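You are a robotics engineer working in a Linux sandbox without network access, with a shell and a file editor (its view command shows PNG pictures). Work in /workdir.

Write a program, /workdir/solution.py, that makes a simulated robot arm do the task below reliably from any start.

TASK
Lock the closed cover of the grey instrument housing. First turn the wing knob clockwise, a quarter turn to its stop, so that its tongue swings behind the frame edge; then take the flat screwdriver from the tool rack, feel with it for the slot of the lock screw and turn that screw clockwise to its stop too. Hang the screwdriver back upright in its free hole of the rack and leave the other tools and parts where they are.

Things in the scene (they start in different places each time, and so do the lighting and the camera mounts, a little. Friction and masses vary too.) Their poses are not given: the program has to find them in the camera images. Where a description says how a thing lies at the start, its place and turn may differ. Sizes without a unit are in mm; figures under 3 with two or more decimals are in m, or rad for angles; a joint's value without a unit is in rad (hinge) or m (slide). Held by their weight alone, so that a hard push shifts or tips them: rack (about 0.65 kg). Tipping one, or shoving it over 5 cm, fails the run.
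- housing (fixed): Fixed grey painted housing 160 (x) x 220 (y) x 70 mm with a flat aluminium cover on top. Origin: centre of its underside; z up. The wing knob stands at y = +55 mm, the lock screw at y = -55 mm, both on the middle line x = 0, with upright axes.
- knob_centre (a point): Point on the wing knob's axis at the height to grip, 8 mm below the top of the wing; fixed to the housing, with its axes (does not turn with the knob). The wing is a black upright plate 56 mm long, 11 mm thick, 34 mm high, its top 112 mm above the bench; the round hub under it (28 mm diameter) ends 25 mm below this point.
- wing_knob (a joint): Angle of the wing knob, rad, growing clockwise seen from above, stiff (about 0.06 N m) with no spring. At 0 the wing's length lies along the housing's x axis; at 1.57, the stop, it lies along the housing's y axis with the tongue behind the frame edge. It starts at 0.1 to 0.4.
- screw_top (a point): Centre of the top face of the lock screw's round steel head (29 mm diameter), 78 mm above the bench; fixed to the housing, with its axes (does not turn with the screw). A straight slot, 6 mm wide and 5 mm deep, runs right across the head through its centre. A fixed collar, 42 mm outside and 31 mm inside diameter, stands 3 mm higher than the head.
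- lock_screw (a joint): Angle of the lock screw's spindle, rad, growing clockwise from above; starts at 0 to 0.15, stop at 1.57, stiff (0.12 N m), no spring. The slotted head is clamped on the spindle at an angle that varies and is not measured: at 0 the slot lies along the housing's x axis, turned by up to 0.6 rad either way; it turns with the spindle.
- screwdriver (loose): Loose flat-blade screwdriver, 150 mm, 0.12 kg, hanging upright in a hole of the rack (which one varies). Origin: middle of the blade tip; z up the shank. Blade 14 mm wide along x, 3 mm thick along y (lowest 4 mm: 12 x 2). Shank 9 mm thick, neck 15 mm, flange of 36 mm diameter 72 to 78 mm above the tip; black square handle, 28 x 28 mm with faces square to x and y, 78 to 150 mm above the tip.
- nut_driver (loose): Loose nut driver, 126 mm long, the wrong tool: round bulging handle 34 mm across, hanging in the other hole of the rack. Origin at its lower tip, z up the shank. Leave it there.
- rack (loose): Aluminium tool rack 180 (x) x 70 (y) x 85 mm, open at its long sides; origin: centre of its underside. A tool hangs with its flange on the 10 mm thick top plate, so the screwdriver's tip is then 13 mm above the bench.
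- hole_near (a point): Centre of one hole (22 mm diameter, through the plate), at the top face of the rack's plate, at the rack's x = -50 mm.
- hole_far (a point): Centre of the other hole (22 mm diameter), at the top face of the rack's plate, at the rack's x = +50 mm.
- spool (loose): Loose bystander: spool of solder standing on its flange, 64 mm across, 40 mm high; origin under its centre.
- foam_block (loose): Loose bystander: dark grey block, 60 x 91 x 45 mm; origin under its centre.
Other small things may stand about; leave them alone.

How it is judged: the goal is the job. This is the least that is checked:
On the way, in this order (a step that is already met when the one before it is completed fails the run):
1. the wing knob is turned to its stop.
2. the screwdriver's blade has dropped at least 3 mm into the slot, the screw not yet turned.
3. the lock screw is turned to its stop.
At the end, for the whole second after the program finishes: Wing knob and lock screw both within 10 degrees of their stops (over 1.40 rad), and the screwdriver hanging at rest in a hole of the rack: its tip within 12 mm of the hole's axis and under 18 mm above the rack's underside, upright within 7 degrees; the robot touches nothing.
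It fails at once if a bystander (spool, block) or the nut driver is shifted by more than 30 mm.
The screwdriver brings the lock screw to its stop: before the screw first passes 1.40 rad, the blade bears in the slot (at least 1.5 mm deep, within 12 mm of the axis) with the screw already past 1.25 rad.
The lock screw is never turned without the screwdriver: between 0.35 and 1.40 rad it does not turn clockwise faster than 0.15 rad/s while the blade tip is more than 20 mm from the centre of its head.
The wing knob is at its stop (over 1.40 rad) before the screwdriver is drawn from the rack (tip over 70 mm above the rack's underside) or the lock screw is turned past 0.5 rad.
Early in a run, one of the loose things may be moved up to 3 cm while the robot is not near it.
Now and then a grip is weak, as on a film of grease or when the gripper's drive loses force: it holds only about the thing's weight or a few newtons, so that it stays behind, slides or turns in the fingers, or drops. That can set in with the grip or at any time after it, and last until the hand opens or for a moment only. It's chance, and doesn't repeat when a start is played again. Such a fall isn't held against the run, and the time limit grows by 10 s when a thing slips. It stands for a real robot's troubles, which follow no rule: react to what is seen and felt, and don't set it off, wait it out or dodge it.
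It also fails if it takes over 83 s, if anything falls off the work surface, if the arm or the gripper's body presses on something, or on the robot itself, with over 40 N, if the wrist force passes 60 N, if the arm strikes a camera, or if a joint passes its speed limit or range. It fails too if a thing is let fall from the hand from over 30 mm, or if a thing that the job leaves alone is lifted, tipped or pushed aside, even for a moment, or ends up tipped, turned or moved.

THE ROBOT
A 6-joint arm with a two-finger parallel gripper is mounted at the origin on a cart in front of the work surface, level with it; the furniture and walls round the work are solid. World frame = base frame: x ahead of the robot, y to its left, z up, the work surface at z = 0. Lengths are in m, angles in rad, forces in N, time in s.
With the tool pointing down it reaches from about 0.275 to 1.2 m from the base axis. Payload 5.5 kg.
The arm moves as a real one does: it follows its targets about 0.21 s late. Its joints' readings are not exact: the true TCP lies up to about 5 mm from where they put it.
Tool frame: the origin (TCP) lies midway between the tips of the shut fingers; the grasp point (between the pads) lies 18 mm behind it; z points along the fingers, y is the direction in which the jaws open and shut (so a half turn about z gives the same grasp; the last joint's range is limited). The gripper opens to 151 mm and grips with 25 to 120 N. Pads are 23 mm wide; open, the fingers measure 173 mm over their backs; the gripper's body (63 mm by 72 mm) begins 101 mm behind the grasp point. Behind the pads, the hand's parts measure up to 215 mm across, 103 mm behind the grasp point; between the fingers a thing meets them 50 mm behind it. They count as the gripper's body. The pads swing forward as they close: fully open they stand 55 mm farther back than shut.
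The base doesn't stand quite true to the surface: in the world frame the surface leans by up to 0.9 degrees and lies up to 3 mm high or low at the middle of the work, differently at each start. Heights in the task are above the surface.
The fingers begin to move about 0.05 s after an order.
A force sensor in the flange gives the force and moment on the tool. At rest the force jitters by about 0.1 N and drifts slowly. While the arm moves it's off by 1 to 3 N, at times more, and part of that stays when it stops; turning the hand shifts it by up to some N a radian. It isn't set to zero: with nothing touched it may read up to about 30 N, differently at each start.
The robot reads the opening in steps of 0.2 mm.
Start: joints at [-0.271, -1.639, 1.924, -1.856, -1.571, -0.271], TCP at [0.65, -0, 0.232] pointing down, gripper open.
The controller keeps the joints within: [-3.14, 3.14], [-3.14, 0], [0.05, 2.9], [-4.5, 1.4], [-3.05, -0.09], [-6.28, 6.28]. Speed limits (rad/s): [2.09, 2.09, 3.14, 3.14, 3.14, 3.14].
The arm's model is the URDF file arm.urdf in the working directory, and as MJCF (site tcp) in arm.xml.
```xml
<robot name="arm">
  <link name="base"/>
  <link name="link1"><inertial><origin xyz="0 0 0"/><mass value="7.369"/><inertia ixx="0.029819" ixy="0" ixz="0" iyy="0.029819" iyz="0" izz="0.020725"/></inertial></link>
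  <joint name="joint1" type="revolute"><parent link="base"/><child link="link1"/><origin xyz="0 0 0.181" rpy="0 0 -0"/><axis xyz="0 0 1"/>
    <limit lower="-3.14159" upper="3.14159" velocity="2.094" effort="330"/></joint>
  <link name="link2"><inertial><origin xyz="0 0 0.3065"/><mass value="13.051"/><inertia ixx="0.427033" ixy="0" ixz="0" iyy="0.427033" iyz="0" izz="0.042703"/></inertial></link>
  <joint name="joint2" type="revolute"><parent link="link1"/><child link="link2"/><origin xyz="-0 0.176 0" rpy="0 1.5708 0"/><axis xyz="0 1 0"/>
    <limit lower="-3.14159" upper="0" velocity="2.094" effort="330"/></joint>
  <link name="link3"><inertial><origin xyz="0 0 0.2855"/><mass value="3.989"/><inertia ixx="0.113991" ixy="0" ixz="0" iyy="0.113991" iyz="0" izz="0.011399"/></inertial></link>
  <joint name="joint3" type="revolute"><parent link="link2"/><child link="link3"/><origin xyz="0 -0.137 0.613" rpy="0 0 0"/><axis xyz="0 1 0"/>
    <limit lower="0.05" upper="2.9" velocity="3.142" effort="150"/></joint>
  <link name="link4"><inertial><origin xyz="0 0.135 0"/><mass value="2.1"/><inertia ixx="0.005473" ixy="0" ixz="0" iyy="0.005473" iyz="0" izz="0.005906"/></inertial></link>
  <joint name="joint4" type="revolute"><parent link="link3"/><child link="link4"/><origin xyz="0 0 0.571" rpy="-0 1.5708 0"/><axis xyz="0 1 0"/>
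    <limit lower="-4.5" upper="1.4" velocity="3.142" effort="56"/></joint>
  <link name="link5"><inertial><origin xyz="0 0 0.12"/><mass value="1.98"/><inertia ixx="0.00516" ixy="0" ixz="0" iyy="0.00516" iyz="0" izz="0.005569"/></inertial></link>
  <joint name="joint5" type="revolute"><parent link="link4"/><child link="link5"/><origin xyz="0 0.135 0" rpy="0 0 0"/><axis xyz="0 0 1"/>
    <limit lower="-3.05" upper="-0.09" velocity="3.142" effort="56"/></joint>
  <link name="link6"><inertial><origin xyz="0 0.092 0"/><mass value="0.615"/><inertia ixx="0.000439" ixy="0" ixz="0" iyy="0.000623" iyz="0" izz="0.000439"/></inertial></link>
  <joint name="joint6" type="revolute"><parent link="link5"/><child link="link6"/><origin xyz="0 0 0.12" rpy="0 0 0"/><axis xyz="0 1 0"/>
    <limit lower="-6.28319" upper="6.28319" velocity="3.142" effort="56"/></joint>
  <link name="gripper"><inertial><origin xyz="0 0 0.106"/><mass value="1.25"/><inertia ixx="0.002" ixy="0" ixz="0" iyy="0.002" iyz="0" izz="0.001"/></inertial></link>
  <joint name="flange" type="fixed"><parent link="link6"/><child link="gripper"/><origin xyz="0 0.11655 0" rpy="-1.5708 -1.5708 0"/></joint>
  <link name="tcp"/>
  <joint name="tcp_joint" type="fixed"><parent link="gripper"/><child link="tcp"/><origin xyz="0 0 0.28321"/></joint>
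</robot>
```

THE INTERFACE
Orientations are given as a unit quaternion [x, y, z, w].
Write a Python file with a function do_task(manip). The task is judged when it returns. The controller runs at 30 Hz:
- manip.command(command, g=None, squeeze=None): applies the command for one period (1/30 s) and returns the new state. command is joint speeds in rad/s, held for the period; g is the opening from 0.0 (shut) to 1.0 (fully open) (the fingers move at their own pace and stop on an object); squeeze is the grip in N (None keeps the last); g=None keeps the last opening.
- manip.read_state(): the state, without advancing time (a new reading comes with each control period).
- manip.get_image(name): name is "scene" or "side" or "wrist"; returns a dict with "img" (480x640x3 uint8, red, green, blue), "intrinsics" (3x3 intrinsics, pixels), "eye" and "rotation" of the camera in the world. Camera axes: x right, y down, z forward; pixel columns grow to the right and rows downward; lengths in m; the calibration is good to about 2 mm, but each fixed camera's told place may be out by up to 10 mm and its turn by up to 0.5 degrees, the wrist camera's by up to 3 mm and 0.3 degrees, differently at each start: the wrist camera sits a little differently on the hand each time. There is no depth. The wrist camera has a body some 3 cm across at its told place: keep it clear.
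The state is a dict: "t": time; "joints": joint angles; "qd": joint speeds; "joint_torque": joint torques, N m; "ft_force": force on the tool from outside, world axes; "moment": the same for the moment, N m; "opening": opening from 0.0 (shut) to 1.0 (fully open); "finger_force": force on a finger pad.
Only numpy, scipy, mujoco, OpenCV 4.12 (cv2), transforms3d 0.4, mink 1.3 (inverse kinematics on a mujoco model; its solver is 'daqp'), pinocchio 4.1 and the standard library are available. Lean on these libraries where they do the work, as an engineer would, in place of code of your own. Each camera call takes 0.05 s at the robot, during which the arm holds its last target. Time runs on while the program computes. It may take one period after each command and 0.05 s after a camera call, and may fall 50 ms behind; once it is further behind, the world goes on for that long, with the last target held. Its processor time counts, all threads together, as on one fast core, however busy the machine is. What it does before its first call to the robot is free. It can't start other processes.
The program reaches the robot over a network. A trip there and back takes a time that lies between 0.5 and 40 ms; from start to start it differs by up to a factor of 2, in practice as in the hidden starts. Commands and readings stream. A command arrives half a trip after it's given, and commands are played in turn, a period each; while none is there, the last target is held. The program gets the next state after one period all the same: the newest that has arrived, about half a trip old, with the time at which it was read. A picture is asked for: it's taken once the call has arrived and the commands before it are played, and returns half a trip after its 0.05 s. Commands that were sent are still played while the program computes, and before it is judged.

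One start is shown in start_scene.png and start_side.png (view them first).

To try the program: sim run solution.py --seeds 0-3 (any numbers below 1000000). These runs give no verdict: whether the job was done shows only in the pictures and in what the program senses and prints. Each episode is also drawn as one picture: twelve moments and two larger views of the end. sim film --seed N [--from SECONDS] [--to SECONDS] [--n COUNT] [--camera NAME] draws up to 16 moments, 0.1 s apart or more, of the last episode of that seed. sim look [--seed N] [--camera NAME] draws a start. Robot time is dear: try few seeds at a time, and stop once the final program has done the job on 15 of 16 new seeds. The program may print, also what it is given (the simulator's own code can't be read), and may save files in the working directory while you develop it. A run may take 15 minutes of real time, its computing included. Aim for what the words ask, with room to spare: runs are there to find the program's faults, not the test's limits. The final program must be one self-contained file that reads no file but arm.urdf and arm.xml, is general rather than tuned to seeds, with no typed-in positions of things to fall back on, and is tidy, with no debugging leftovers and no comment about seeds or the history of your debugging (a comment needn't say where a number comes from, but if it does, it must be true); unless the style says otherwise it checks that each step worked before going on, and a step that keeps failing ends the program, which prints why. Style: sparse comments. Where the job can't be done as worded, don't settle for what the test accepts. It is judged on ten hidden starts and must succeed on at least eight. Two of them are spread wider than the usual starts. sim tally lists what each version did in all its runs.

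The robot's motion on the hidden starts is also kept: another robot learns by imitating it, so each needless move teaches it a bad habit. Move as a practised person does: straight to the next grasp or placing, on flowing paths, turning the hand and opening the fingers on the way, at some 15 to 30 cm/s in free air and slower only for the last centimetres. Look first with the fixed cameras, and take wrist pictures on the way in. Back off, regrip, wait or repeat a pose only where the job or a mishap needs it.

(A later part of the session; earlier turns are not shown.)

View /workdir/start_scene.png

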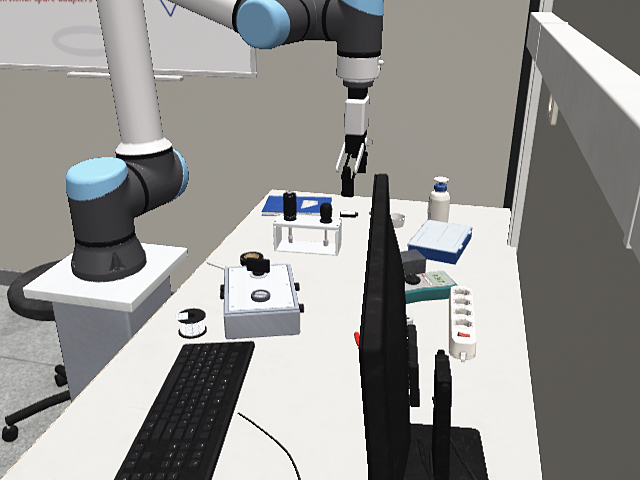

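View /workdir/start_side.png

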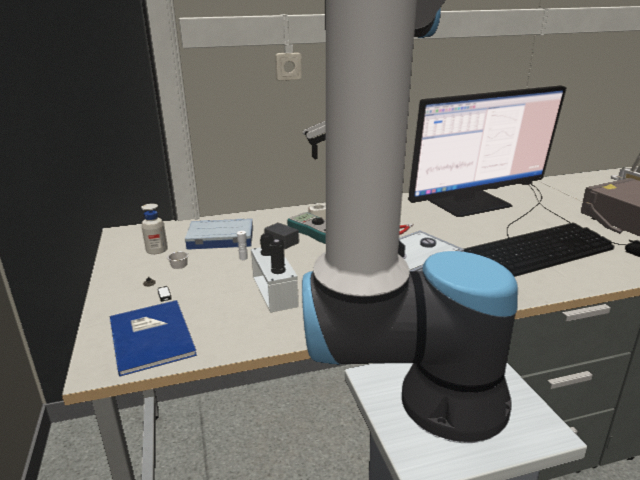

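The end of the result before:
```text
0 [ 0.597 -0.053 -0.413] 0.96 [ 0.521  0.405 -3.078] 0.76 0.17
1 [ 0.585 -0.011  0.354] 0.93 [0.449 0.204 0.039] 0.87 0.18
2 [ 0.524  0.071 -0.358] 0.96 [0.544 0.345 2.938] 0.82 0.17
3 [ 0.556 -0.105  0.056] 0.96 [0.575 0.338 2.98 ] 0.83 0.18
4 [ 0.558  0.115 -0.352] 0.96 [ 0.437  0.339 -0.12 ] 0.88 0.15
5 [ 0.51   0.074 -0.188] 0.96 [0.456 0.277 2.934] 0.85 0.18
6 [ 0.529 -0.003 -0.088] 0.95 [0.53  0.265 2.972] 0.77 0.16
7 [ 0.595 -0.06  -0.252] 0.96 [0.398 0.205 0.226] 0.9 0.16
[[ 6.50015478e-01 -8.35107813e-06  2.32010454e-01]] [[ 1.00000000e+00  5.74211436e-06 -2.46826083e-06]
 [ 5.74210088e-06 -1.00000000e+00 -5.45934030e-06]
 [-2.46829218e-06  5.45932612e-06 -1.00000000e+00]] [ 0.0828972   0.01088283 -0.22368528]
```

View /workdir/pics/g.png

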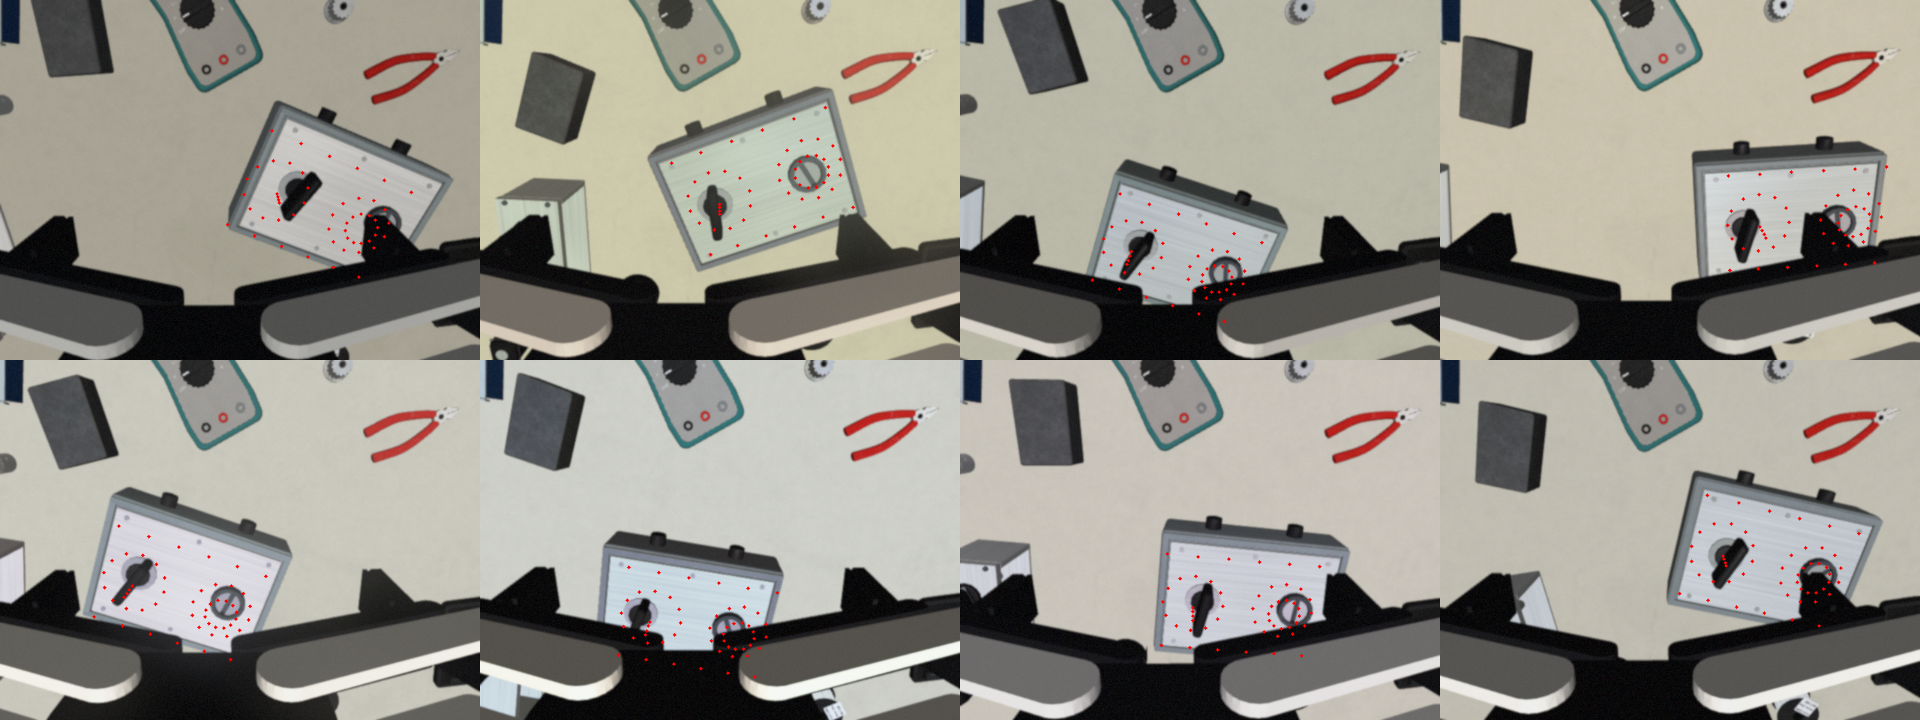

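```bash
cd /workdir; cat > dev/arm.py <<'E'

def hand_rotation(pose):
    return Rotation.from_euler("ZYX", [pose[3], pose[4], np.pi]).as_matrix()

class Arm:
    def __init__(self, manip):
        self.manip = manip
        self.model = mujoco.MjModel.from_xml_path("arm.xml")
        self.data = mujoco.MjData(self.model)
        self.state = manip.read_state()
        self.q = np.array(self.state["joints"])
        p, R = self.fk(self.q)
        self.pose = np.r_[p, np.arctan2(R[1, 0], R[0, 0]), 0]
        self.strokes = []
        self.g, self.squeeze = None, None
        self.log=[]

    def fk(self, q):
        self.data.qpos[:] = q
        mujoco.mj_kinematics(self.model, self.data)
        return self.data.site_xpos[0].copy(), self.data.site_xmat[0].reshape(3, 3).copy()

    def ik(self, pose, q):
        goal, J = hand_rotation(pose), np.zeros((6, 6))
        for _ in range(3):
            p, R = self.fk(q)
            mujoco.mj_comPos(self.model, self.data)
            mujoco.mj_jacSite(self.model, self.data, J[:3], J[3:], 0)
            q = q + np.linalg.solve(J, np.r_[pose[:3] - p, Rotation.from_matrix(goal @ R.T).as_rotvec()])
        return q

    def goal(self):
        return self.pose + sum(d * (1 - ease(k / n)) for d, k, n in self.strokes)

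    def aim(self, pose, seconds):
        self.strokes.append([pose - self.goal(), 0, max(1, round(seconds / DT))])

    def tick(self):
        for s in self.strokes:
            d, k, n = s
            self.pose = self.pose + d * (ease((k + 1) / n) - ease(k / n))
            s[1] += 1
        self.strokes = [s for s in self.strokes if s[1] < s[2]]
        qd = (self.ik(self.pose, self.q) - self.q) / DT
        self.q = self.q + qd * DT
        self.state = self.manip.command(qd, self.g, self.squeeze)
        self.log.append((self.pose.copy(),self.q.copy(),self.state,self.fk(self.state['joints'])))

    def run(self, extra=0):
        while self.strokes: self.tick()
        for _ in range(round(extra/DT)): self.tick()

def ease(s):
    return s ** 3 * (10 - 15 * s + 6 * s * s)
E
cat dev/base.py dev/arm.py > dev/p1.py; cat >> dev/p1.py <<'E'
import pickle
def do_task(manip):
    a=Arm(manip)
    d={n:manip.get_image(n) for n in('scene','side')}
    sc,si=View(d['scene']),View(d['side'])
    xs,ys,yaws=np.arange(.3,1.0,.007),np.arange(-.55,.55,.007),np.arange(-np.pi,np.pi,.13)
    h,s=search([sc],HOUSING,xs,ys,yaws); r,s2=search([sc,si],RACK,xs,ys,yaws)
    shots=[]
    def snap(tag,cam='wrist'):
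        s0=a.state; im=manip.get_image(cam); shots.append((tag,im,s0,manip.read_state()))
    a.g=.35
    y=h[2]-.25
    a.aim(np.r_[h[:2],.19,y,0],1.0)
    for _ in range(20): a.tick()
    snap('moving'); a.run(.4); snap('k19')
    a.aim(np.r_[h[:2],.135,y,0],.6); a.run(.5); snap('k135')
    a.aim(np.r_[h[:2],.135,y-1.3,0],1.2); a.run(.5); snap('k135t')
    a.aim(np.r_[h[:2],.22,y-1.3,0],.7); a.run(.4); snap('k22t')
    ry=wrap(r[2],np.pi)
    a.aim(np.r_[r[:2],.24,ry,0],1.8)
    for _ in range(36): a.tick()
    snap('mv2'); a.run(.5); snap('r24')
    a.aim(np.r_[r[:2],.185,ry,0],.6); a.run(.5); snap('r185')
    a.g=28/151
    a.aim(np.r_[r[:2],.185,ry-1.2,0],1.2); a.run(.5); snap('r185t')
    pickle.dump(dict(shots=shots,log=a.log,h=h,r=r),open('data/p1_%.5f.pkl'%sc.eye[0],'wb'))
E
sim run dev/p1.py --seeds 0-2; python -c "
import cv2,numpy as np,pickle
d=pickle.load(open('data/p1_0.88104.pkl','rb'))
L=[s[1]['img'] for s in d['shots']]
cv2.imwrite('pics/g.png',np.vstack([np.hstack(L[i:i+3]) for i in (0,3,6)])[...,::-1])"
```

View /workdir/pics/g.png

```text
seed 0: ran (12.27 s)
  peaks (forces smoothed over 0.04 s; joint_speed as a share of its limit): {'wrist_N': 2.26, 'joint_speed': 0.59}
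seed 1: ran (12.27 s)
  peaks (forces smoothed over 0.04 s; joint_speed as a share of its limit): {'wrist_N': 1.28, 'joint_speed': 0.59}
seed 2: ran (12.27 s)
  peaks (forces smoothed over 0.04 s; joint_speed as a share of its limit): {'wrist_N': 1.48, 'joint_speed': 0.59}
seed 0 drawn, picture: /workdir/pics/film_11_0.png
seed 1 drawn, picture: /workdir/pics/film_11_1.png
seed 2 drawn, picture: /workdir/pics/film_11_2.png
3 run
```

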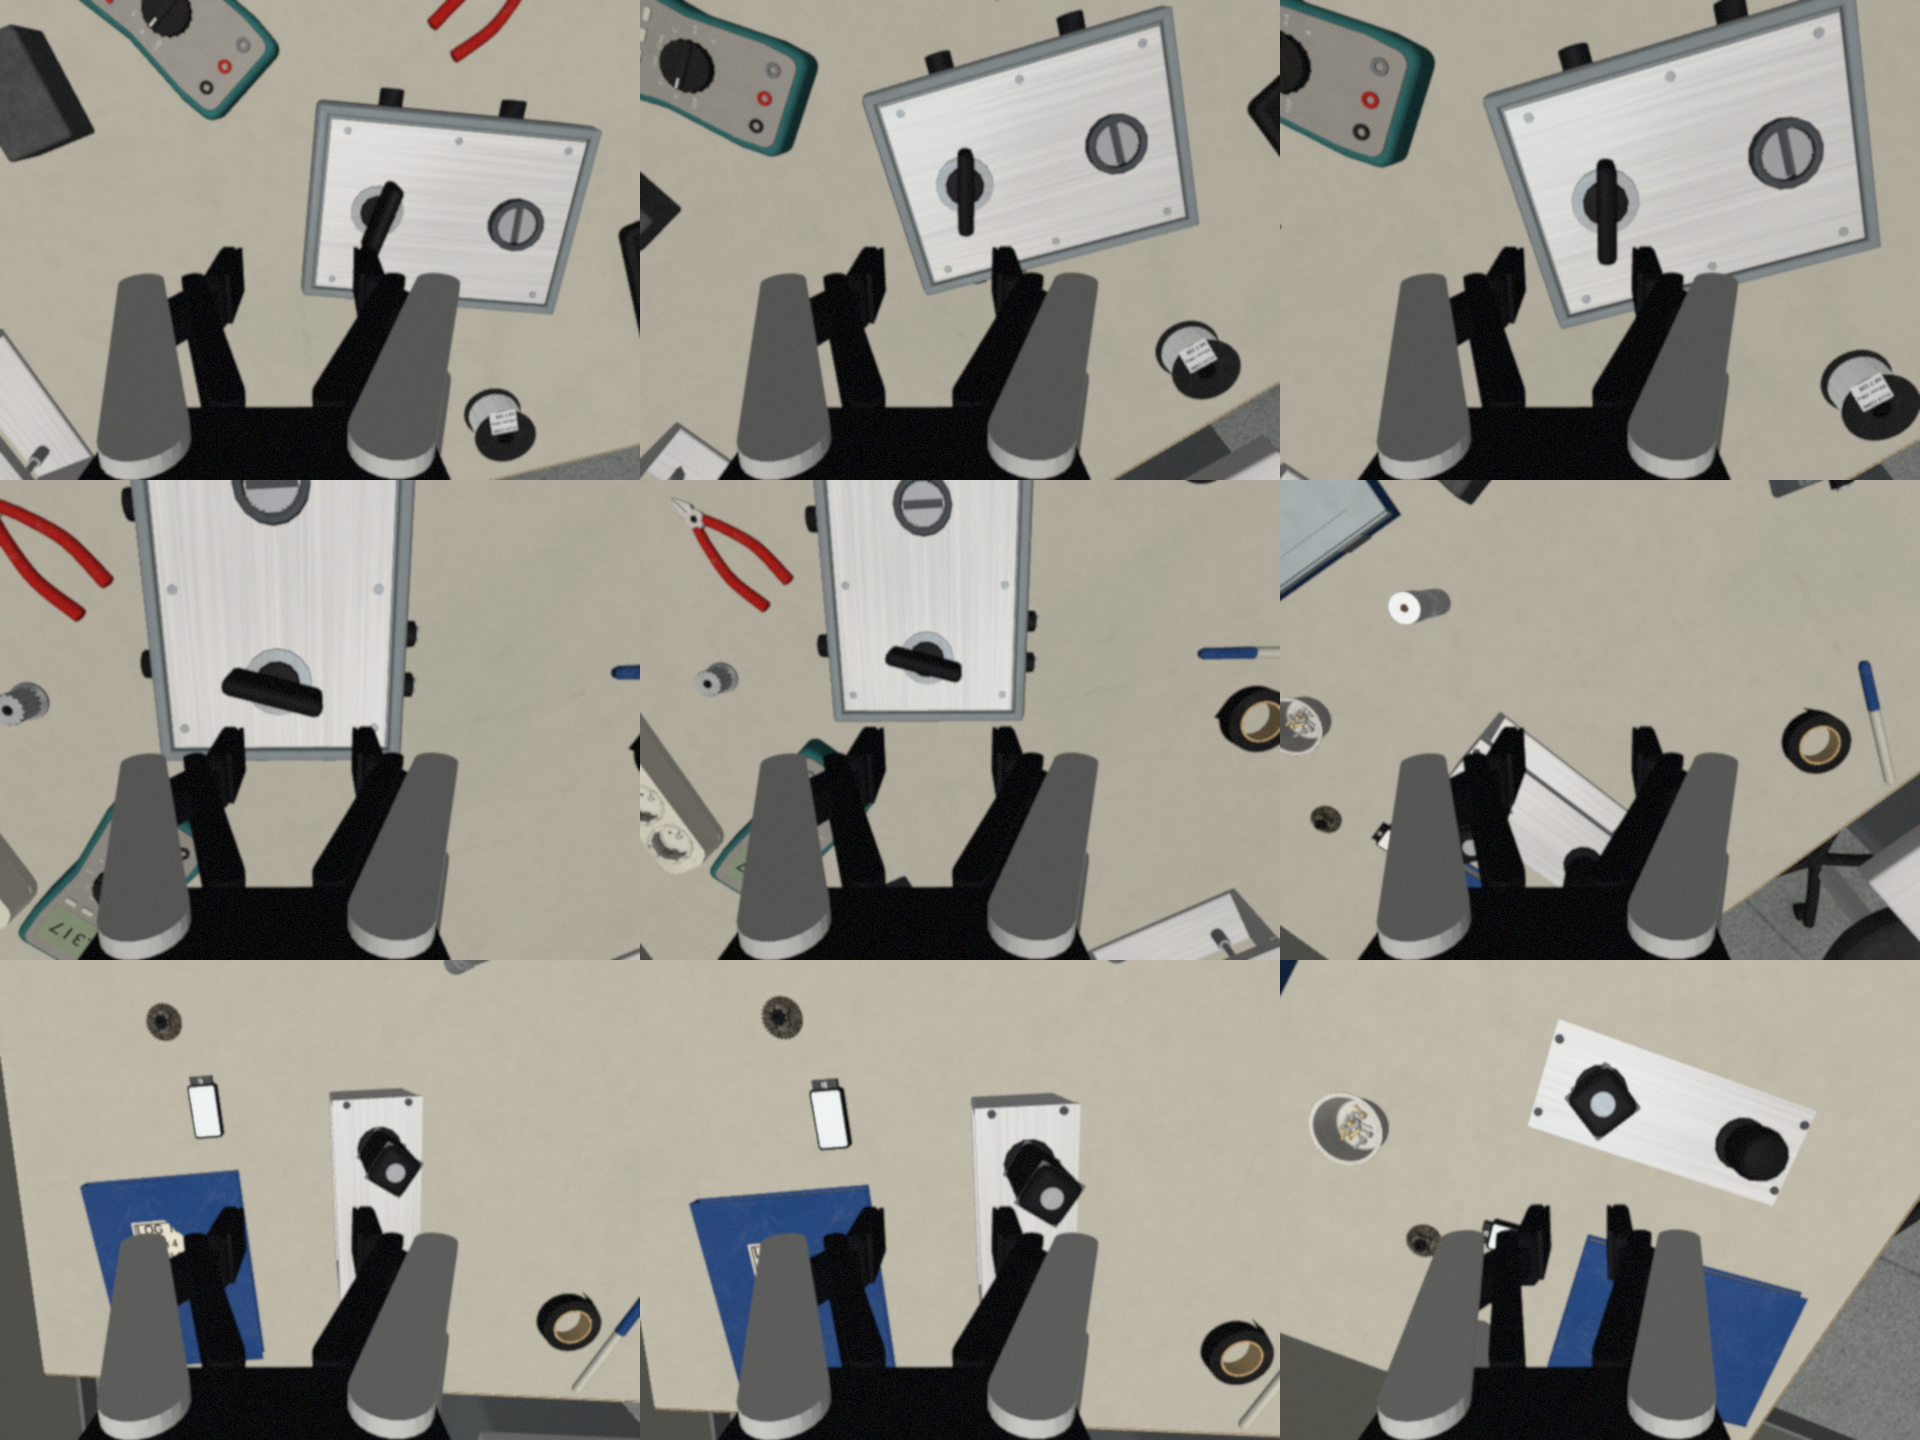

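```bash
cd /workdir; cat > dev/t2.py <<'E'
exec(open('dev/base.py').read());exec(open('dev/arm.py').read())
import pickle
np.set_printoptions(precision=4,suppress=True,linewidth=180)
L=[]
for t in ('0.88104','0.90760','0.87303'):
    d=pickle.load(open(f'data/p1_{t}.pkl','rb'))
    for k in (6,7,8): L.append(cv2.resize(d['shots'][k][1]['img'][70:310,190:510],None,fx=2,fy=2,interpolation=cv2.INTER_CUBIC))
    for tag,im,s0,s1 in d['shots']: print(tag,s0['t'],s1['t'],list(im.keys()),s1['opening'],s1['ft_force'],s1['moment'])
    print(d['log'][-1][1]-d['log'][-1][2]['joints'])
cv2.imwrite('pics/g.png',np.vstack([np.hstack(L[i:i+3]) for i in (0,3,6)])[...,::-1])
for p,q,s,(x,R) in d['log'][:80]: print(s['t'],p[:4],x,round(s['opening'],3),s['ft_force'].round(2),s['moment'].round(3))
E
python dev/t2.py; python -c "import matplotlib; print(1)"
```

View /workdir/pics/g.png

```text
moving 0.775 0.825 ['img', 'intrinsics', 'eye', 'rotation'] 0.35000000000000003 [ 4.054   2.7382 -7.0822] [-0.006  -0.1066 -0.0237]
k19 1.5583 1.6083 ['img', 'intrinsics', 'eye', 'rotation'] 0.35000000000000003 [ 7.4059  2.4608 -7.2285] [ 0.0303 -0.1932 -0.0225]
k135 2.7083 2.7583 ['img', 'intrinsics', 'eye', 'rotation'] 0.35000000000000003 [ 7.4151  1.7796 -7.79  ] [ 0.0103 -0.19   -0.0287]
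k135t 4.4583 4.5167 ['img', 'intrinsics', 'eye', 'rotation'] 0.35000000000000003 [ 7.8834 -8.2043 -7.9043] [-0.241  -0.2172 -0.0162]
k22t 5.6167 5.6667 ['img', 'intrinsics', 'eye', 'rotation'] 0.35000000000000003 [ 7.9398 -8.5468 -7.4252] [-0.2414 -0.2108 -0.0195]
mv2 6.8667 6.9167 ['img', 'intrinsics', 'eye', 'rotation'] 0.35000000000000003 [ 4.6552  3.963  -5.9719] [ 0.3642 -0.1655 -0.021 ]
r24 8.0167 8.0667 ['img', 'intrinsics', 'eye', 'rotation'] 0.35000000000000003 [ 2.3023  4.693  -7.3935] [ 0.1005 -0.0761 -0.0159]
r185 9.1667 9.225 ['img', 'intrinsics', 'eye', 'rotation'] 0.35000000000000003 [ 1.1244  3.8204 -7.2274] [ 0.0825 -0.039  -0.0078]
r185t 10.925 10.975 ['img', 'intrinsics', 'eye', 'rotation'] 0.1857692307692308 [ 8.9388 -1.8838 -6.7343] [-0.0484 -0.2408 -0.03  ]
[-0.      0.      0.      0.     -0.      0.0011]
moving 0.775 0.825 ['img', 'intrinsics', 'eye', 'rotation'] 0.35000000000000003 [ 0.5358 -3.7017 -2.3725] [-0.0306  0.0871 -0.0457]
k19 1.5583 1.6083 ['img', 'intrinsics', 'eye', 'rotation'] 0.35000000000000003 [ 1.205  -3.9411 -1.3709] [-0.013   0.0193 -0.0535]
k135 2.7083 2.7583 ['img', 'intrinsics', 'eye', 'rotation'] 0.35000000000000003 [ 0.5263 -3.4428 -1.9545] [-0.0115  0.0353 -0.047 ]
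k135t 4.4583 4.5167 ['img', 'intrinsics', 'eye', 'rotation'] 0.35000000000000003 [-5.9182 -4.4483 -2.3488] [ 0.0176  0.0303 -0.1093]
k22t 5.6167 5.6667 ['img', 'intrinsics', 'eye', 'rotation'] 0.35000000000000003 [-6.3498 -4.8198 -1.7474] [ 0.0043  0.0354 -0.1072]
mv2 6.8667 6.9167 ['img', 'intrinsics', 'eye', 'rotation'] 0.35000000000000003 [-3.3073 -3.322  -2.4056] [ 0.1623  0.1128 -0.0708]
r24 8.0167 8.0667 ['img', 'intrinsics', 'eye', 'rotation'] 0.35000000000000003 [ 1.6329 -4.3299 -1.364 ] [-0.0088  0.0154 -0.0581]
r185 9.1667 9.225 ['img', 'intrinsics', 'eye', 'rotation'] 0.35000000000000003 [ 1.0681 -4.2392 -1.5233] [-0.0136  0.0237 -0.0635]
r185t 10.925 10.975 ['img', 'intrinsics', 'eye', 'rotation'] 0.1857692307692308 [-4.6667 -4.6678 -1.336 ] [ 0.0094  0.0262 -0.0907]
[-0.      0.      0.      0.      0.      0.0011]
moving 0.7667 0.825 ['img', 'intrinsics', 'eye', 'rotation'] 0.35000000000000003 [-0.7095 -1.5161 -5.2085] [0.2231 0.1364 0.0027]
k19 1.5583 1.6083 ['img', 'intrinsics', 'eye', 'rotation'] 0.35000000000000003 [-0.2689 -3.0029 -6.0884] [ 0.0967 -0.0507  0.0268]
k135 2.7083 2.7583 ['img', 'intrinsics', 'eye', 'rotation'] 0.35000000000000003 [-0.5356 -2.4718 -6.4477] [ 0.0936 -0.0674  0.0119]
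k135t 4.4583 4.5083 ['img', 'intrinsics', 'eye', 'rotation'] 0.35000000000000003 [-2.6629 -1.7787 -5.2421] [-0.0192 -0.0926  0.038 ]
k22t 5.6083 5.6583 ['img', 'intrinsics', 'eye', 'rotation'] 0.35000000000000003 [-3.7027 -1.9735 -6.1282] [-0.0239 -0.1251  0.0521]
mv2 6.8583 6.9167 ['img', 'intrinsics', 'eye', 'rotation'] 0.35000000000000003 [-1.1571 -2.1183 -4.0512] [ 0.3439 -0.1111  0.0267]
r24 8.0167 8.0667 ['img', 'intrinsics', 'eye', 'rotation'] 0.35000000000000003 [-0.3797 -1.9982 -6.4762] [ 0.1228 -0.0388  0.0126]
r185 9.1667 9.2167 ['img', 'intrinsics', 'eye', 'rotation'] 0.35000000000000003 [-0.0966 -2.0189 -6.5559] [ 0.121  -0.0343  0.0056]
r185t 10.9167 10.9667 ['img', 'intrinsics', 'eye', 'rotation'] 0.1857692307692308 [-2.3384 -2.7444 -6.2904] [ 0.0405 -0.1172  0.0428]
[ 0.      0.      0.      0.     -0.      0.0011]
0.1333 [ 0.65    0.      0.232  -0.0002] [ 0.65  -0.     0.232] 1.0 [-0.23 -1.39 -6.39] [ 0.099 -0.005 -0.003]
0.1667 [ 0.6497  0.0002  0.2319 -0.0016] [ 0.65  -0.     0.232] 0.992 [-0.08 -1.19 -5.99] [ 0.098 -0.048  0.002]
0.2 [ 0.6489  0.0006  0.2316 -0.0052] [0.65  0.    0.232] 0.971 [-0.35 -1.57 -6.54] [ 0.103 -0.017 -0.004]
0.2333 [ 0.6476  0.0014  0.2312 -0.0117] [0.65  0.    0.232] 0.946 [-0.07 -1.53 -6.38] [ 0.095 -0.04  -0.003]
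0.2667 [ 0.6455  0.0025  0.2305 -0.0216] [0.6498 0.0001 0.2319] 0.919 [ 0.33 -1.93 -6.21] [ 0.081 -0.062  0.002]
0.3 [ 0.6427  0.0041  0.2296 -0.0352] [0.6495 0.0003 0.2318] 0.891 [ 0.21 -1.68 -6.45] [ 0.069 -0.082  0.001]
0.3333 [ 0.6391  0.0061  0.2284 -0.0527] [0.6489 0.0006 0.2316] 0.859 [ 0.6  -2.11 -6.65] [ 0.06  -0.112  0.006]
0.3667 [ 0.6346  0.0086  0.2269 -0.074 ] [0.6479 0.0012 0.2313] 0.824 [ 0.32 -2.33 -6.35] [ 0.035 -0.138  0.015]
0.4 [ 0.6294  0.0115  0.2252 -0.0991] [0.6464 0.002  0.2308] 0.788 [ 0.63 -2.15 -6.1 ] [ 0.012 -0.165  0.01 ]
0.4333 [ 0.6235  0.0148  0.2232 -0.1275] [0.6445 0.0031 0.2302] 0.748 [ 0.89 -2.68 -7.03] [ 0.012 -0.175  0.009]
0.4667 [ 0.617   0.0185  0.221  -0.1589] [0.6418 0.0046 0.2292] 0.707 [ 1.96 -2.04 -6.76] [ 0.007 -0.18   0.008]
0.5 [ 0.6099  0.0224  0.2187 -0.1929] [0.6387 0.0064 0.2282] 0.662 [ 0.79 -3.08 -5.86] [-0.002 -0.212  0.007]
0.5333 [ 0.6024  0.0266  0.2162 -0.2287] [0.6348 0.0085 0.227 ] 0.618 [ 1.51 -2.97 -5.34] [-0.002 -0.2    0.018]
0.5667 [ 0.5947  0.0309  0.2136 -0.2659] [0.6304 0.011  0.2256] 0.572 [ 1.3  -1.29 -6.2 ] [ 0.002 -0.212  0.005]
0.6 [ 0.5868  0.0353  0.211  -0.3038] [0.6253 0.0139 0.2239] 0.534 [ 0.45 -2.13 -6.87] [ 0.025 -0.196  0.012]
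0.6333 [ 0.579   0.0397  0.2084 -0.3417] [0.6197 0.0171 0.2221] 0.498 [ 0.   -0.82 -6.75] [ 0.034 -0.165  0.013]
0.6667 [ 0.5712  0.0441  0.2058 -0.3788] [0.6136 0.0206 0.2201] 0.463 [ 1.   -0.77 -6.72] [ 0.05  -0.159  0.009]
0.7 [ 0.5638  0.0482  0.2033 -0.4147] [0.6071 0.0242 0.218 ] 0.428 [ 1.88 -1.42 -5.87] [ 0.064 -0.125  0.007]
0.7333 [ 0.5567  0.0522  0.201  -0.4486] [0.6003 0.0281 0.2158] 0.392 [ 0.12 -3.3  -6.67] [ 0.083 -0.102  0.009]
0.7667 [ 0.5502  0.0558  0.1988 -0.4801] [0.5933 0.0321 0.2135] 0.359 [ 0.1  -3.63 -7.29] [ 0.098 -0.075  0.009]
0.8583 [ 0.5443  0.0591  0.1969 -0.5085] [0.5745 0.0426 0.2073] 0.35 [-0.6 -1.5 -6.7] [0.277 0.241 0.002]
0.8917 [ 0.5391  0.0621  0.1951 -0.5335] [0.5689 0.0457 0.2054] 0.35 [ 0.12 -2.86 -5.6 ] [0.177 0.082 0.006]
0.925 [ 0.5346  0.0645  0.1936 -0.5549] [0.5638 0.0486 0.2037] 0.35 [-1.04 -2.56 -5.69] [0.135 0.001 0.007]
0.9583 [ 0.531   0.0666  0.1924 -0.5724] [0.5589 0.0513 0.2021] 0.35 [-1.04 -2.04 -4.44] [ 0.113 -0.022  0.001]
0.9917 [ 0.5282  0.0682  0.1915 -0.586 ] [0.5541 0.054  0.2004] 0.35 [-0.36 -2.06 -5.47] [0.141 0.003 0.018]
1.025 [ 0.5261  0.0693  0.1908 -0.5959] [0.5494 0.0565 0.1989] 0.35 [-0.76 -2.08 -5.12] [0.135 0.035 0.004]
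1.0583 [ 0.5247  0.0701  0.1904 -0.6024] [0.5451 0.0589 0.1974] 0.35 [-1.8  -2.82 -5.57] [0.159 0.058 0.014]
1.0917 [ 0.524   0.0705  0.1901 -0.606 ] [0.5411 0.0611 0.196 ] 0.35 [-1.38 -2.49 -5.94] [0.173 0.066 0.01 ]
1.125 [ 0.5237  0.0706  0.19   -0.6074] [0.5376 0.0631 0.1948] 0.35 [-1.58 -2.71 -5.91] [0.188 0.094 0.021]
1.1583 [ 0.5237  0.0707  0.19   -0.6076] [0.5346 0.0647 0.1938] 0.35 [-2.   -2.42 -6.03] [0.188 0.092 0.013]
1.1917 [ 0.5237  0.0707  0.19   -0.6076] [0.5322 0.0661 0.193 ] 0.35 [-2.31 -3.07 -5.38] [0.168 0.068 0.012]
1.225 [ 0.5237  0.0707  0.19   -0.6076] [0.5302 0.0672 0.1923] 0.35 [-2.11 -2.12 -5.63] [0.153 0.07  0.008]
1.2583 [ 0.5237  0.0707  0.19   -0.6076] [0.5286 0.068  0.1918] 0.35 [-1.39 -2.37 -6.41] [0.148 0.042 0.014]
1.2917 [ 0.5237  0.0707  0.19   -0.6076] [0.5274 0.0687 0.1913] 0.35 [-0.78 -2.86 -6.35] [0.145 0.015 0.021]
1.325 [ 0.5237  0.0707  0.19   -0.6076] [0.5264 0.0692 0.191 ] 0.35 [-1.58 -2.63 -6.61] [ 0.127 -0.004  0.005]
1.3583 [ 0.5237  0.0707  0.19   -0.6076] [0.5257 0.0696 0.1907] 0.35 [-1.32 -2.86 -7.09] [ 0.12  -0.017  0.023]
1.3917 [ 0.5237  0.0707  0.19   -0.6076] [0.5252 0.0698 0.1906] 0.35 [-0.61 -2.52 -6.81] [ 0.116 -0.024  0.02 ]
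1.425 [ 0.5237  0.0707  0.19   -0.6076] [0.5248 0.0701 0.1904] 0.35 [-0.43 -2.98 -6.95] [ 0.116 -0.026  0.025]
1.4583 [ 0.5237  0.0707  0.19   -0.6076] [0.5245 0.0702 0.1903] 0.35 [ 0.18 -2.51 -6.85] [ 0.117 -0.044  0.028]
1.4917 [ 0.5237  0.0707  0.19   -0.6076] [0.5243 0.0703 0.1902] 0.35 [-0.28 -2.7  -6.91] [ 0.116 -0.059  0.028]
1.525 [ 0.5237  0.0707  0.19   -0.6076] [0.5241 0.0704 0.1902] 0.35 [-0.26 -2.69 -6.52] [ 0.106 -0.052  0.03 ]
1.5583 [ 0.5237  0.0707  0.19   -0.6076] [0.524  0.0705 0.1901] 0.35 [-0.43 -2.69 -6.91] [ 0.099 -0.052  0.028]
1.6417 [ 0.5237  0.0707  0.1899 -0.6076] [0.5238 0.0706 0.1901] 0.35 [-0.32 -3.19 -6.54] [ 0.097 -0.062  0.025]
1.675 [ 0.5237  0.0707  0.1894 -0.6076] [0.5238 0.0706 0.19  ] 0.35 [-0.73 -3.08 -6.23] [ 0.108 -0.061  0.025]
1.7083 [ 0.5237  0.0707  0.188  -0.6076] [0.5238 0.0706 0.19  ] 0.35 [-1.08 -3.05 -6.46] [ 0.105 -0.064  0.013]
1.7417 [ 0.5237  0.0707  0.1858 -0.6076] [0.5238 0.0706 0.1899] 0.35 [-0.98 -3.07 -6.11] [ 0.11  -0.065  0.016]
1.775 [ 0.5237  0.0707  0.1826 -0.6076] [0.5238 0.0706 0.1897] 0.35 [-1.03 -3.26 -5.83] [ 0.104 -0.068  0.024]
1.8083 [ 0.5237  0.0707  0.1785 -0.6076] [0.5238 0.0706 0.1891] 0.35 [-0.58 -3.21 -6.26] [ 0.106 -0.075  0.019]
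1.8417 [ 0.5237  0.0707  0.1736 -0.6076] [0.5239 0.0706 0.1881] 0.35 [-0.36 -2.79 -6.23] [ 0.111 -0.07   0.026]
1.875 [ 0.5237  0.0707  0.1682 -0.6076] [0.5239 0.0706 0.1866] 0.35 [-0.67 -3.45 -5.1 ] [ 0.104 -0.066  0.028]
1.9083 [ 0.5237  0.0707  0.1625 -0.6076] [0.524  0.0706 0.1845] 0.35 [-1.58 -2.58 -3.93] [ 0.097 -0.059  0.016]
1.9417 [ 0.5237  0.0707  0.1568 -0.6076] [0.524  0.0706 0.1817] 0.35 [-1.87 -2.15 -5.19] [ 0.092 -0.066  0.013]
1.975 [ 0.5237  0.0707  0.1514 -0.6076] [0.524  0.0706 0.1783] 0.35 [-1.36 -2.11 -6.32] [ 0.092 -0.074  0.015]
2.0083 [ 0.5237  0.0707  0.1465 -0.6076] [0.524  0.0706 0.1744] 0.35 [-2.18 -1.9  -6.11] [ 0.095 -0.079  0.019]
2.0417 [ 0.5237  0.0707  0.1424 -0.6076] [0.5241 0.0706 0.1702] 0.35 [-0.82 -3.32 -5.77] [ 0.109 -0.08   0.024]
2.075 [ 0.5237  0.0707  0.1392 -0.6076] [0.5241 0.0706 0.1657] 0.35 [-0.65 -2.64 -7.12] [ 0.097 -0.072  0.007]
2.1083 [ 0.5237  0.0707  0.137  -0.6076] [0.524  0.0706 0.1612] 0.35 [-0.91 -3.23 -7.55] [ 0.095 -0.079  0.011]
2.1417 [ 0.5237  0.0707  0.1356 -0.6076] [0.524  0.0706 0.1568] 0.35 [-1.14 -2.76 -6.44] [ 0.099 -0.071  0.006]
2.175 [ 0.5237  0.0707  0.1351 -0.6076] [0.5239 0.0706 0.1527] 0.35 [-0.64 -2.12 -6.71] [ 0.095 -0.07   0.025]
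2.2083 [ 0.5237  0.0707  0.135  -0.6076] [0.5238 0.0706 0.149 ] 0.35 [-1.4  -1.27 -7.16] [ 0.086 -0.071  0.004]
2.2417 [ 0.5237  0.0707  0.135  -0.6076] [0.5238 0.0706 0.1459] 0.35 [-2.24 -1.56 -6.8 ] [ 0.08  -0.079 -0.01 ]
2.275 [ 0.5237  0.0707  0.135  -0.6076] [0.5237 0.0707 0.1434] 0.35 [-0.9  -2.35 -7.02] [ 0.093 -0.053  0.007]
2.3083 [ 0.5237  0.0707  0.135  -0.6076] [0.5236 0.0707 0.1414] 0.35 [-1.14 -2.29 -6.36] [ 0.087 -0.061  0.005]
2.3417 [ 0.5237  0.0707  0.135  -0.6076] [0.5236 0.0707 0.1398] 0.35 [-1.26 -2.42 -6.37] [ 0.099 -0.063  0.011]
2.375 [ 0.5237  0.0707  0.135  -0.6076] [0.5236 0.0707 0.1386] 0.35 [-1.28 -2.46 -6.62] [ 0.094 -0.06   0.013]
2.4083 [ 0.5237  0.0707  0.135  -0.6076] [0.5236 0.0707 0.1377] 0.35 [-0.96 -2.54 -6.07] [ 0.085 -0.068  0.02 ]
2.4417 [ 0.5237  0.0707  0.135  -0.6076] [0.5236 0.0707 0.137 ] 0.35 [-1.32 -2.99 -6.36] [ 0.1   -0.076  0.011]
2.475 [ 0.5237  0.0707  0.135  -0.6076] [0.5236 0.0707 0.1365] 0.35 [-1.12 -2.91 -6.94] [ 0.105 -0.09   0.011]
2.5083 [ 0.5237  0.0707  0.135  -0.6076] [0.5236 0.0707 0.1361] 0.35 [-0.73 -2.49 -6.94] [ 0.102 -0.081  0.015]
2.5417 [ 0.5237  0.0707  0.135  -0.6076] [0.5236 0.0707 0.1358] 0.35 [-0.84 -2.4  -7.11] [ 0.109 -0.084  0.007]
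2.575 [ 0.5237  0.0707  0.135  -0.6076] [0.5236 0.0707 0.1356] 0.35 [-0.83 -2.17 -6.63] [ 0.092 -0.07   0.012]
2.6083 [ 0.5237  0.0707  0.135  -0.6076] [0.5236 0.0707 0.1354] 0.35 [-0.89 -2.38 -6.94] [ 0.103 -0.078  0.014]
2.6417 [ 0.5237  0.0707  0.135  -0.6076] [0.5236 0.0707 0.1353] 0.35 [-0.78 -2.62 -6.76] [ 0.096 -0.076  0.015]
2.675 [ 0.5237  0.0707  0.135  -0.6076] [0.5237 0.0707 0.1352] 0.35 [-1.14 -2.57 -6.77] [ 0.1   -0.076  0.014]
2.7083 [ 0.5237  0.0707  0.135  -0.6076] [0.5237 0.0707 0.1352] 0.35 [-0.91 -2.35 -6.63] [ 0.095 -0.07   0.008]
2.7917 [ 0.5237  0.0707  0.135  -0.6079] [0.5237 0.0707 0.1351] 0.35 [-0.49 -2.47 -6.57] [ 0.093 -0.064  0.017]
2.825 [ 0.5237  0.0707  0.135  -0.6096] [0.5237 0.0707 0.1351] 0.35 [-0.65 -2.82 -6.39] [ 0.1   -0.064  0.016]
2.8583 [ 0.5237  0.0707  0.135  -0.6142] [0.5237 0.0707 0.1351] 0.35 [-0.84 -2.49 -6.62] [ 0.104 -0.07   0.016]
2.8917 [ 0.5237  0.0707  0.135  -0.6226] [0.5237 0.0707 0.135 ] 0.35 [-1.06 -2.47 -6.72] [ 0.097 -0.07   0.017]
2.925 [ 0.5237  0.0707  0.135  -0.6356] [0.5237 0.0707 0.135 ] 0.35 [-0.89 -2.17 -6.66] [ 0.102 -0.07   0.02 ]
Traceback (most recent call last):
  File "<string>", line 1, in <module>
    import matplotlib; print(1)
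    ^^^^^^^^^^^^^^^^^
ModuleNotFoundError: No module named 'matplotlib'
```

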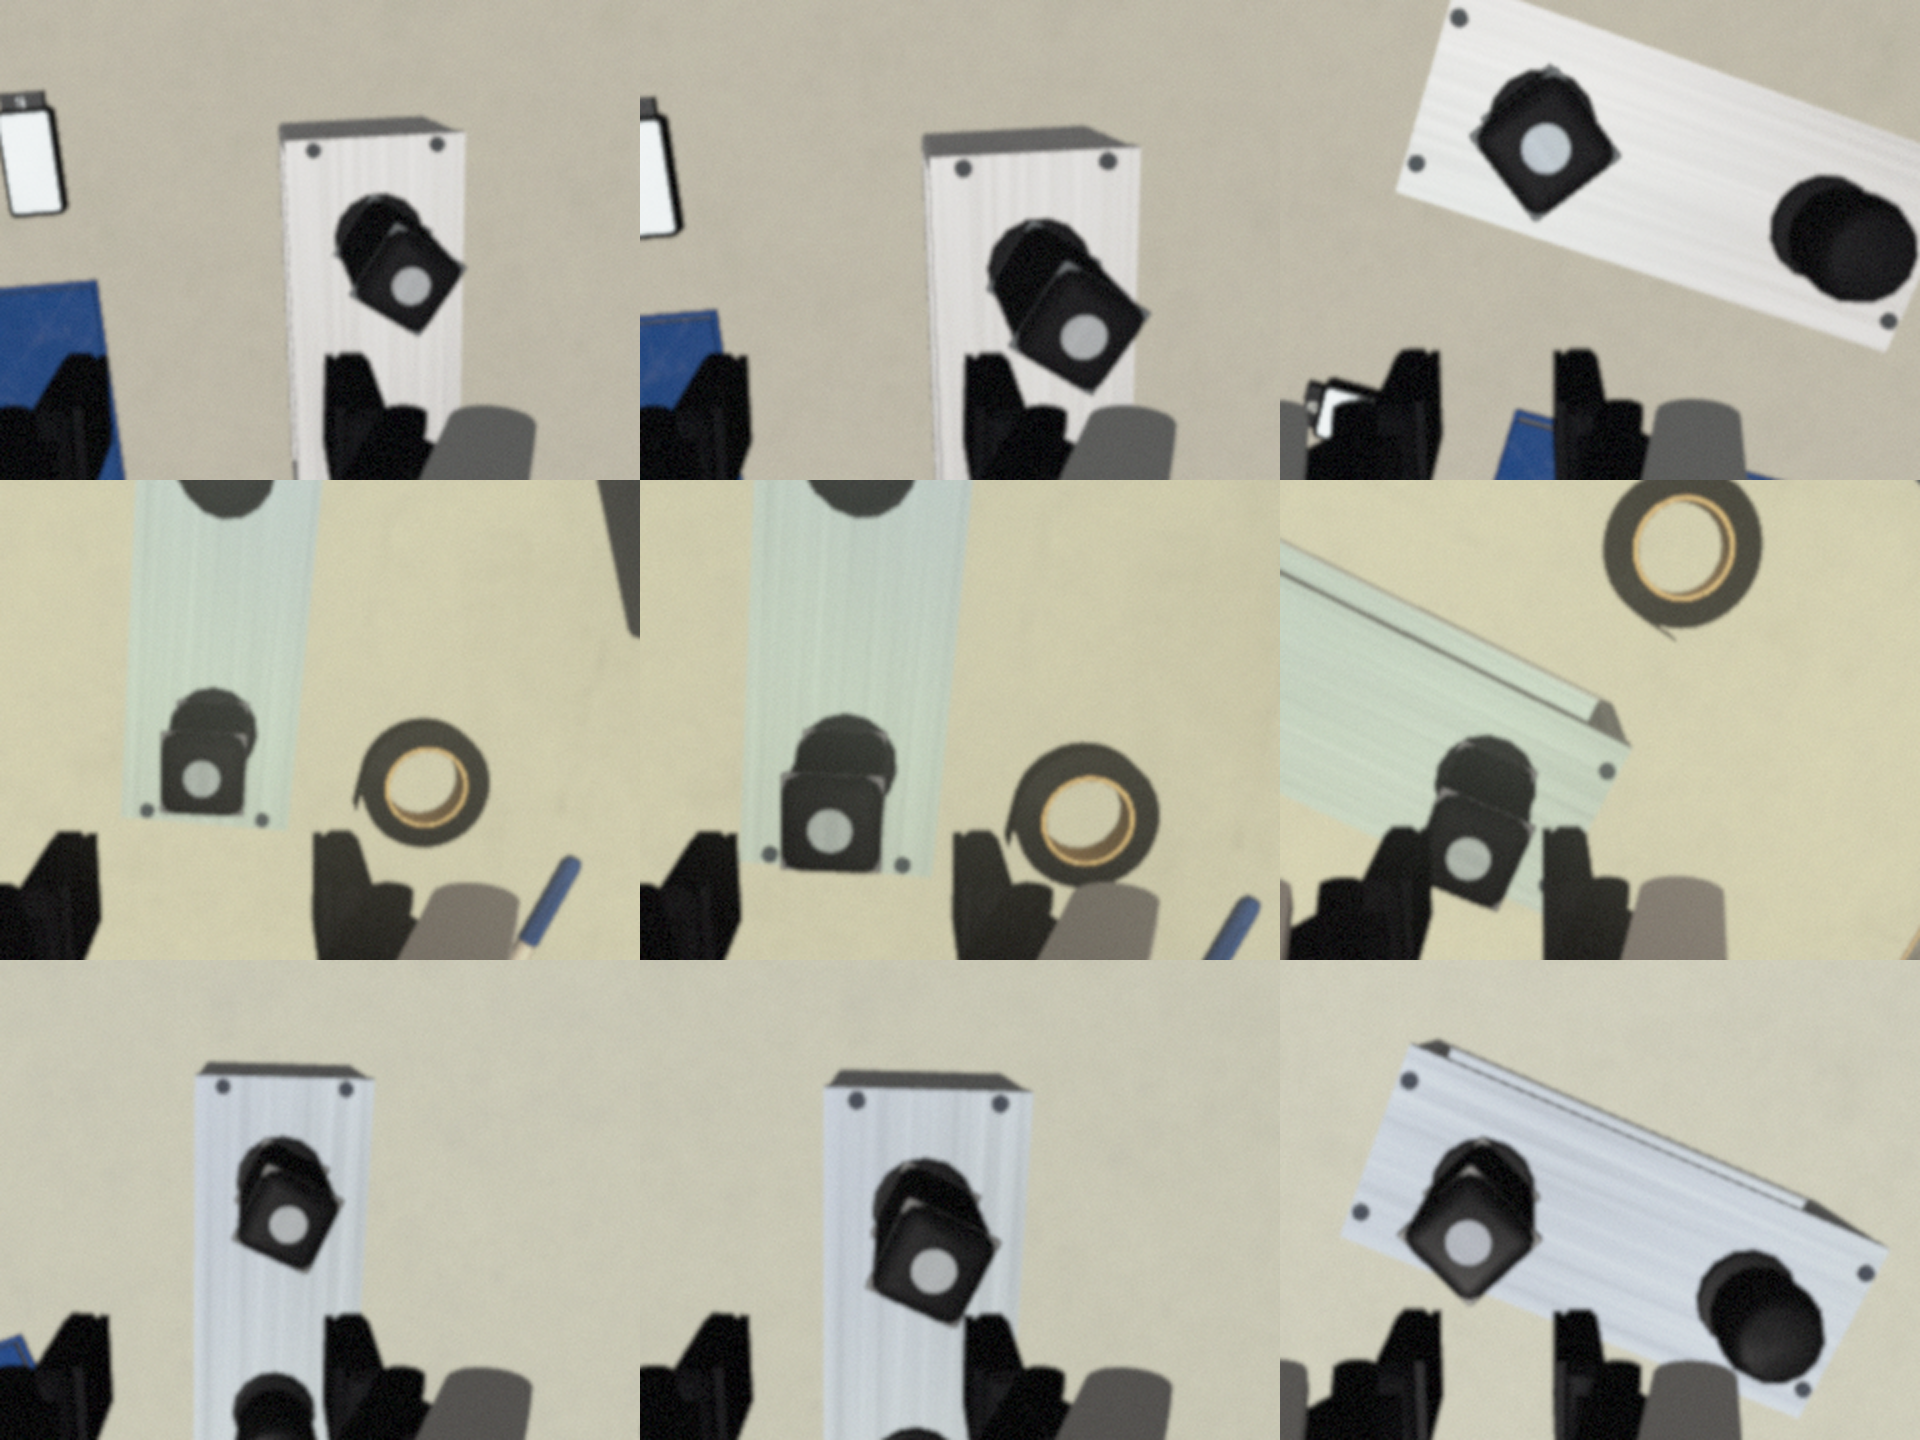

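```bash
cd /workdir; cat > dev/t3.py <<'E'
exec(open('dev/base.py').read())
import pickle
d=pickle.load(open('data/p1_0.88104.pkl','rb'))
v=View(d['shots'][2][1])
h,s=search([v],HOUSING[:5],d['h'][0]+np.arange(-.05,.05,.004),d['h'][1]+np.arange(-.05,.05,.004),d['h'][2]+np.arange(-.3,.3,.06));print(h,s)
def rect(v,pose,xr,yr,z,res=.00025):
    xs,ys=np.arange(*xr,res),np.arange(*yr,res)
    uv=v.project(place(pose[None],lattice(xs,ys,[z]))[0]).reshape(len(xs),len(ys),2).astype(np.float32)
    return cv2.remap(v.rgb,uv,None,cv2.INTER_CUBIC)
A=rect(v,h,(-.1,.1),(-.18,.07),.07)
v=View(d['shots'][8][1])
P=v.on_plane(np.array([[279.5,79],[258,151.5],[524.5,165],[494.5,230]]),.085);print(P,np.linalg.norm(P[0]-P[1]),np.linalg.norm(P[0]-P[2]))
c=P.mean(0);e=P[2]-P[0]
B=rect(v,np.r_[c[:2],np.arctan2(e[1],e[0])],(-.1,.1),(-.06,.06),.085)
cv2.imwrite('pics/g.png',np.hstack([A,B])[...,::-1])
E
python dev/t3.py
```

View /workdir/pics/g.png

```text
[ 0.60438462 -0.07595475 -0.39649763] 1.0
[[0.57352646 0.329215   0.085     ]
 [0.56819221 0.37844134 0.085     ]
 [0.39778703 0.30928906 0.085     ]
 [0.39199482 0.35817404 0.085     ]] 0.04951450607946368 0.17686545105104795
```

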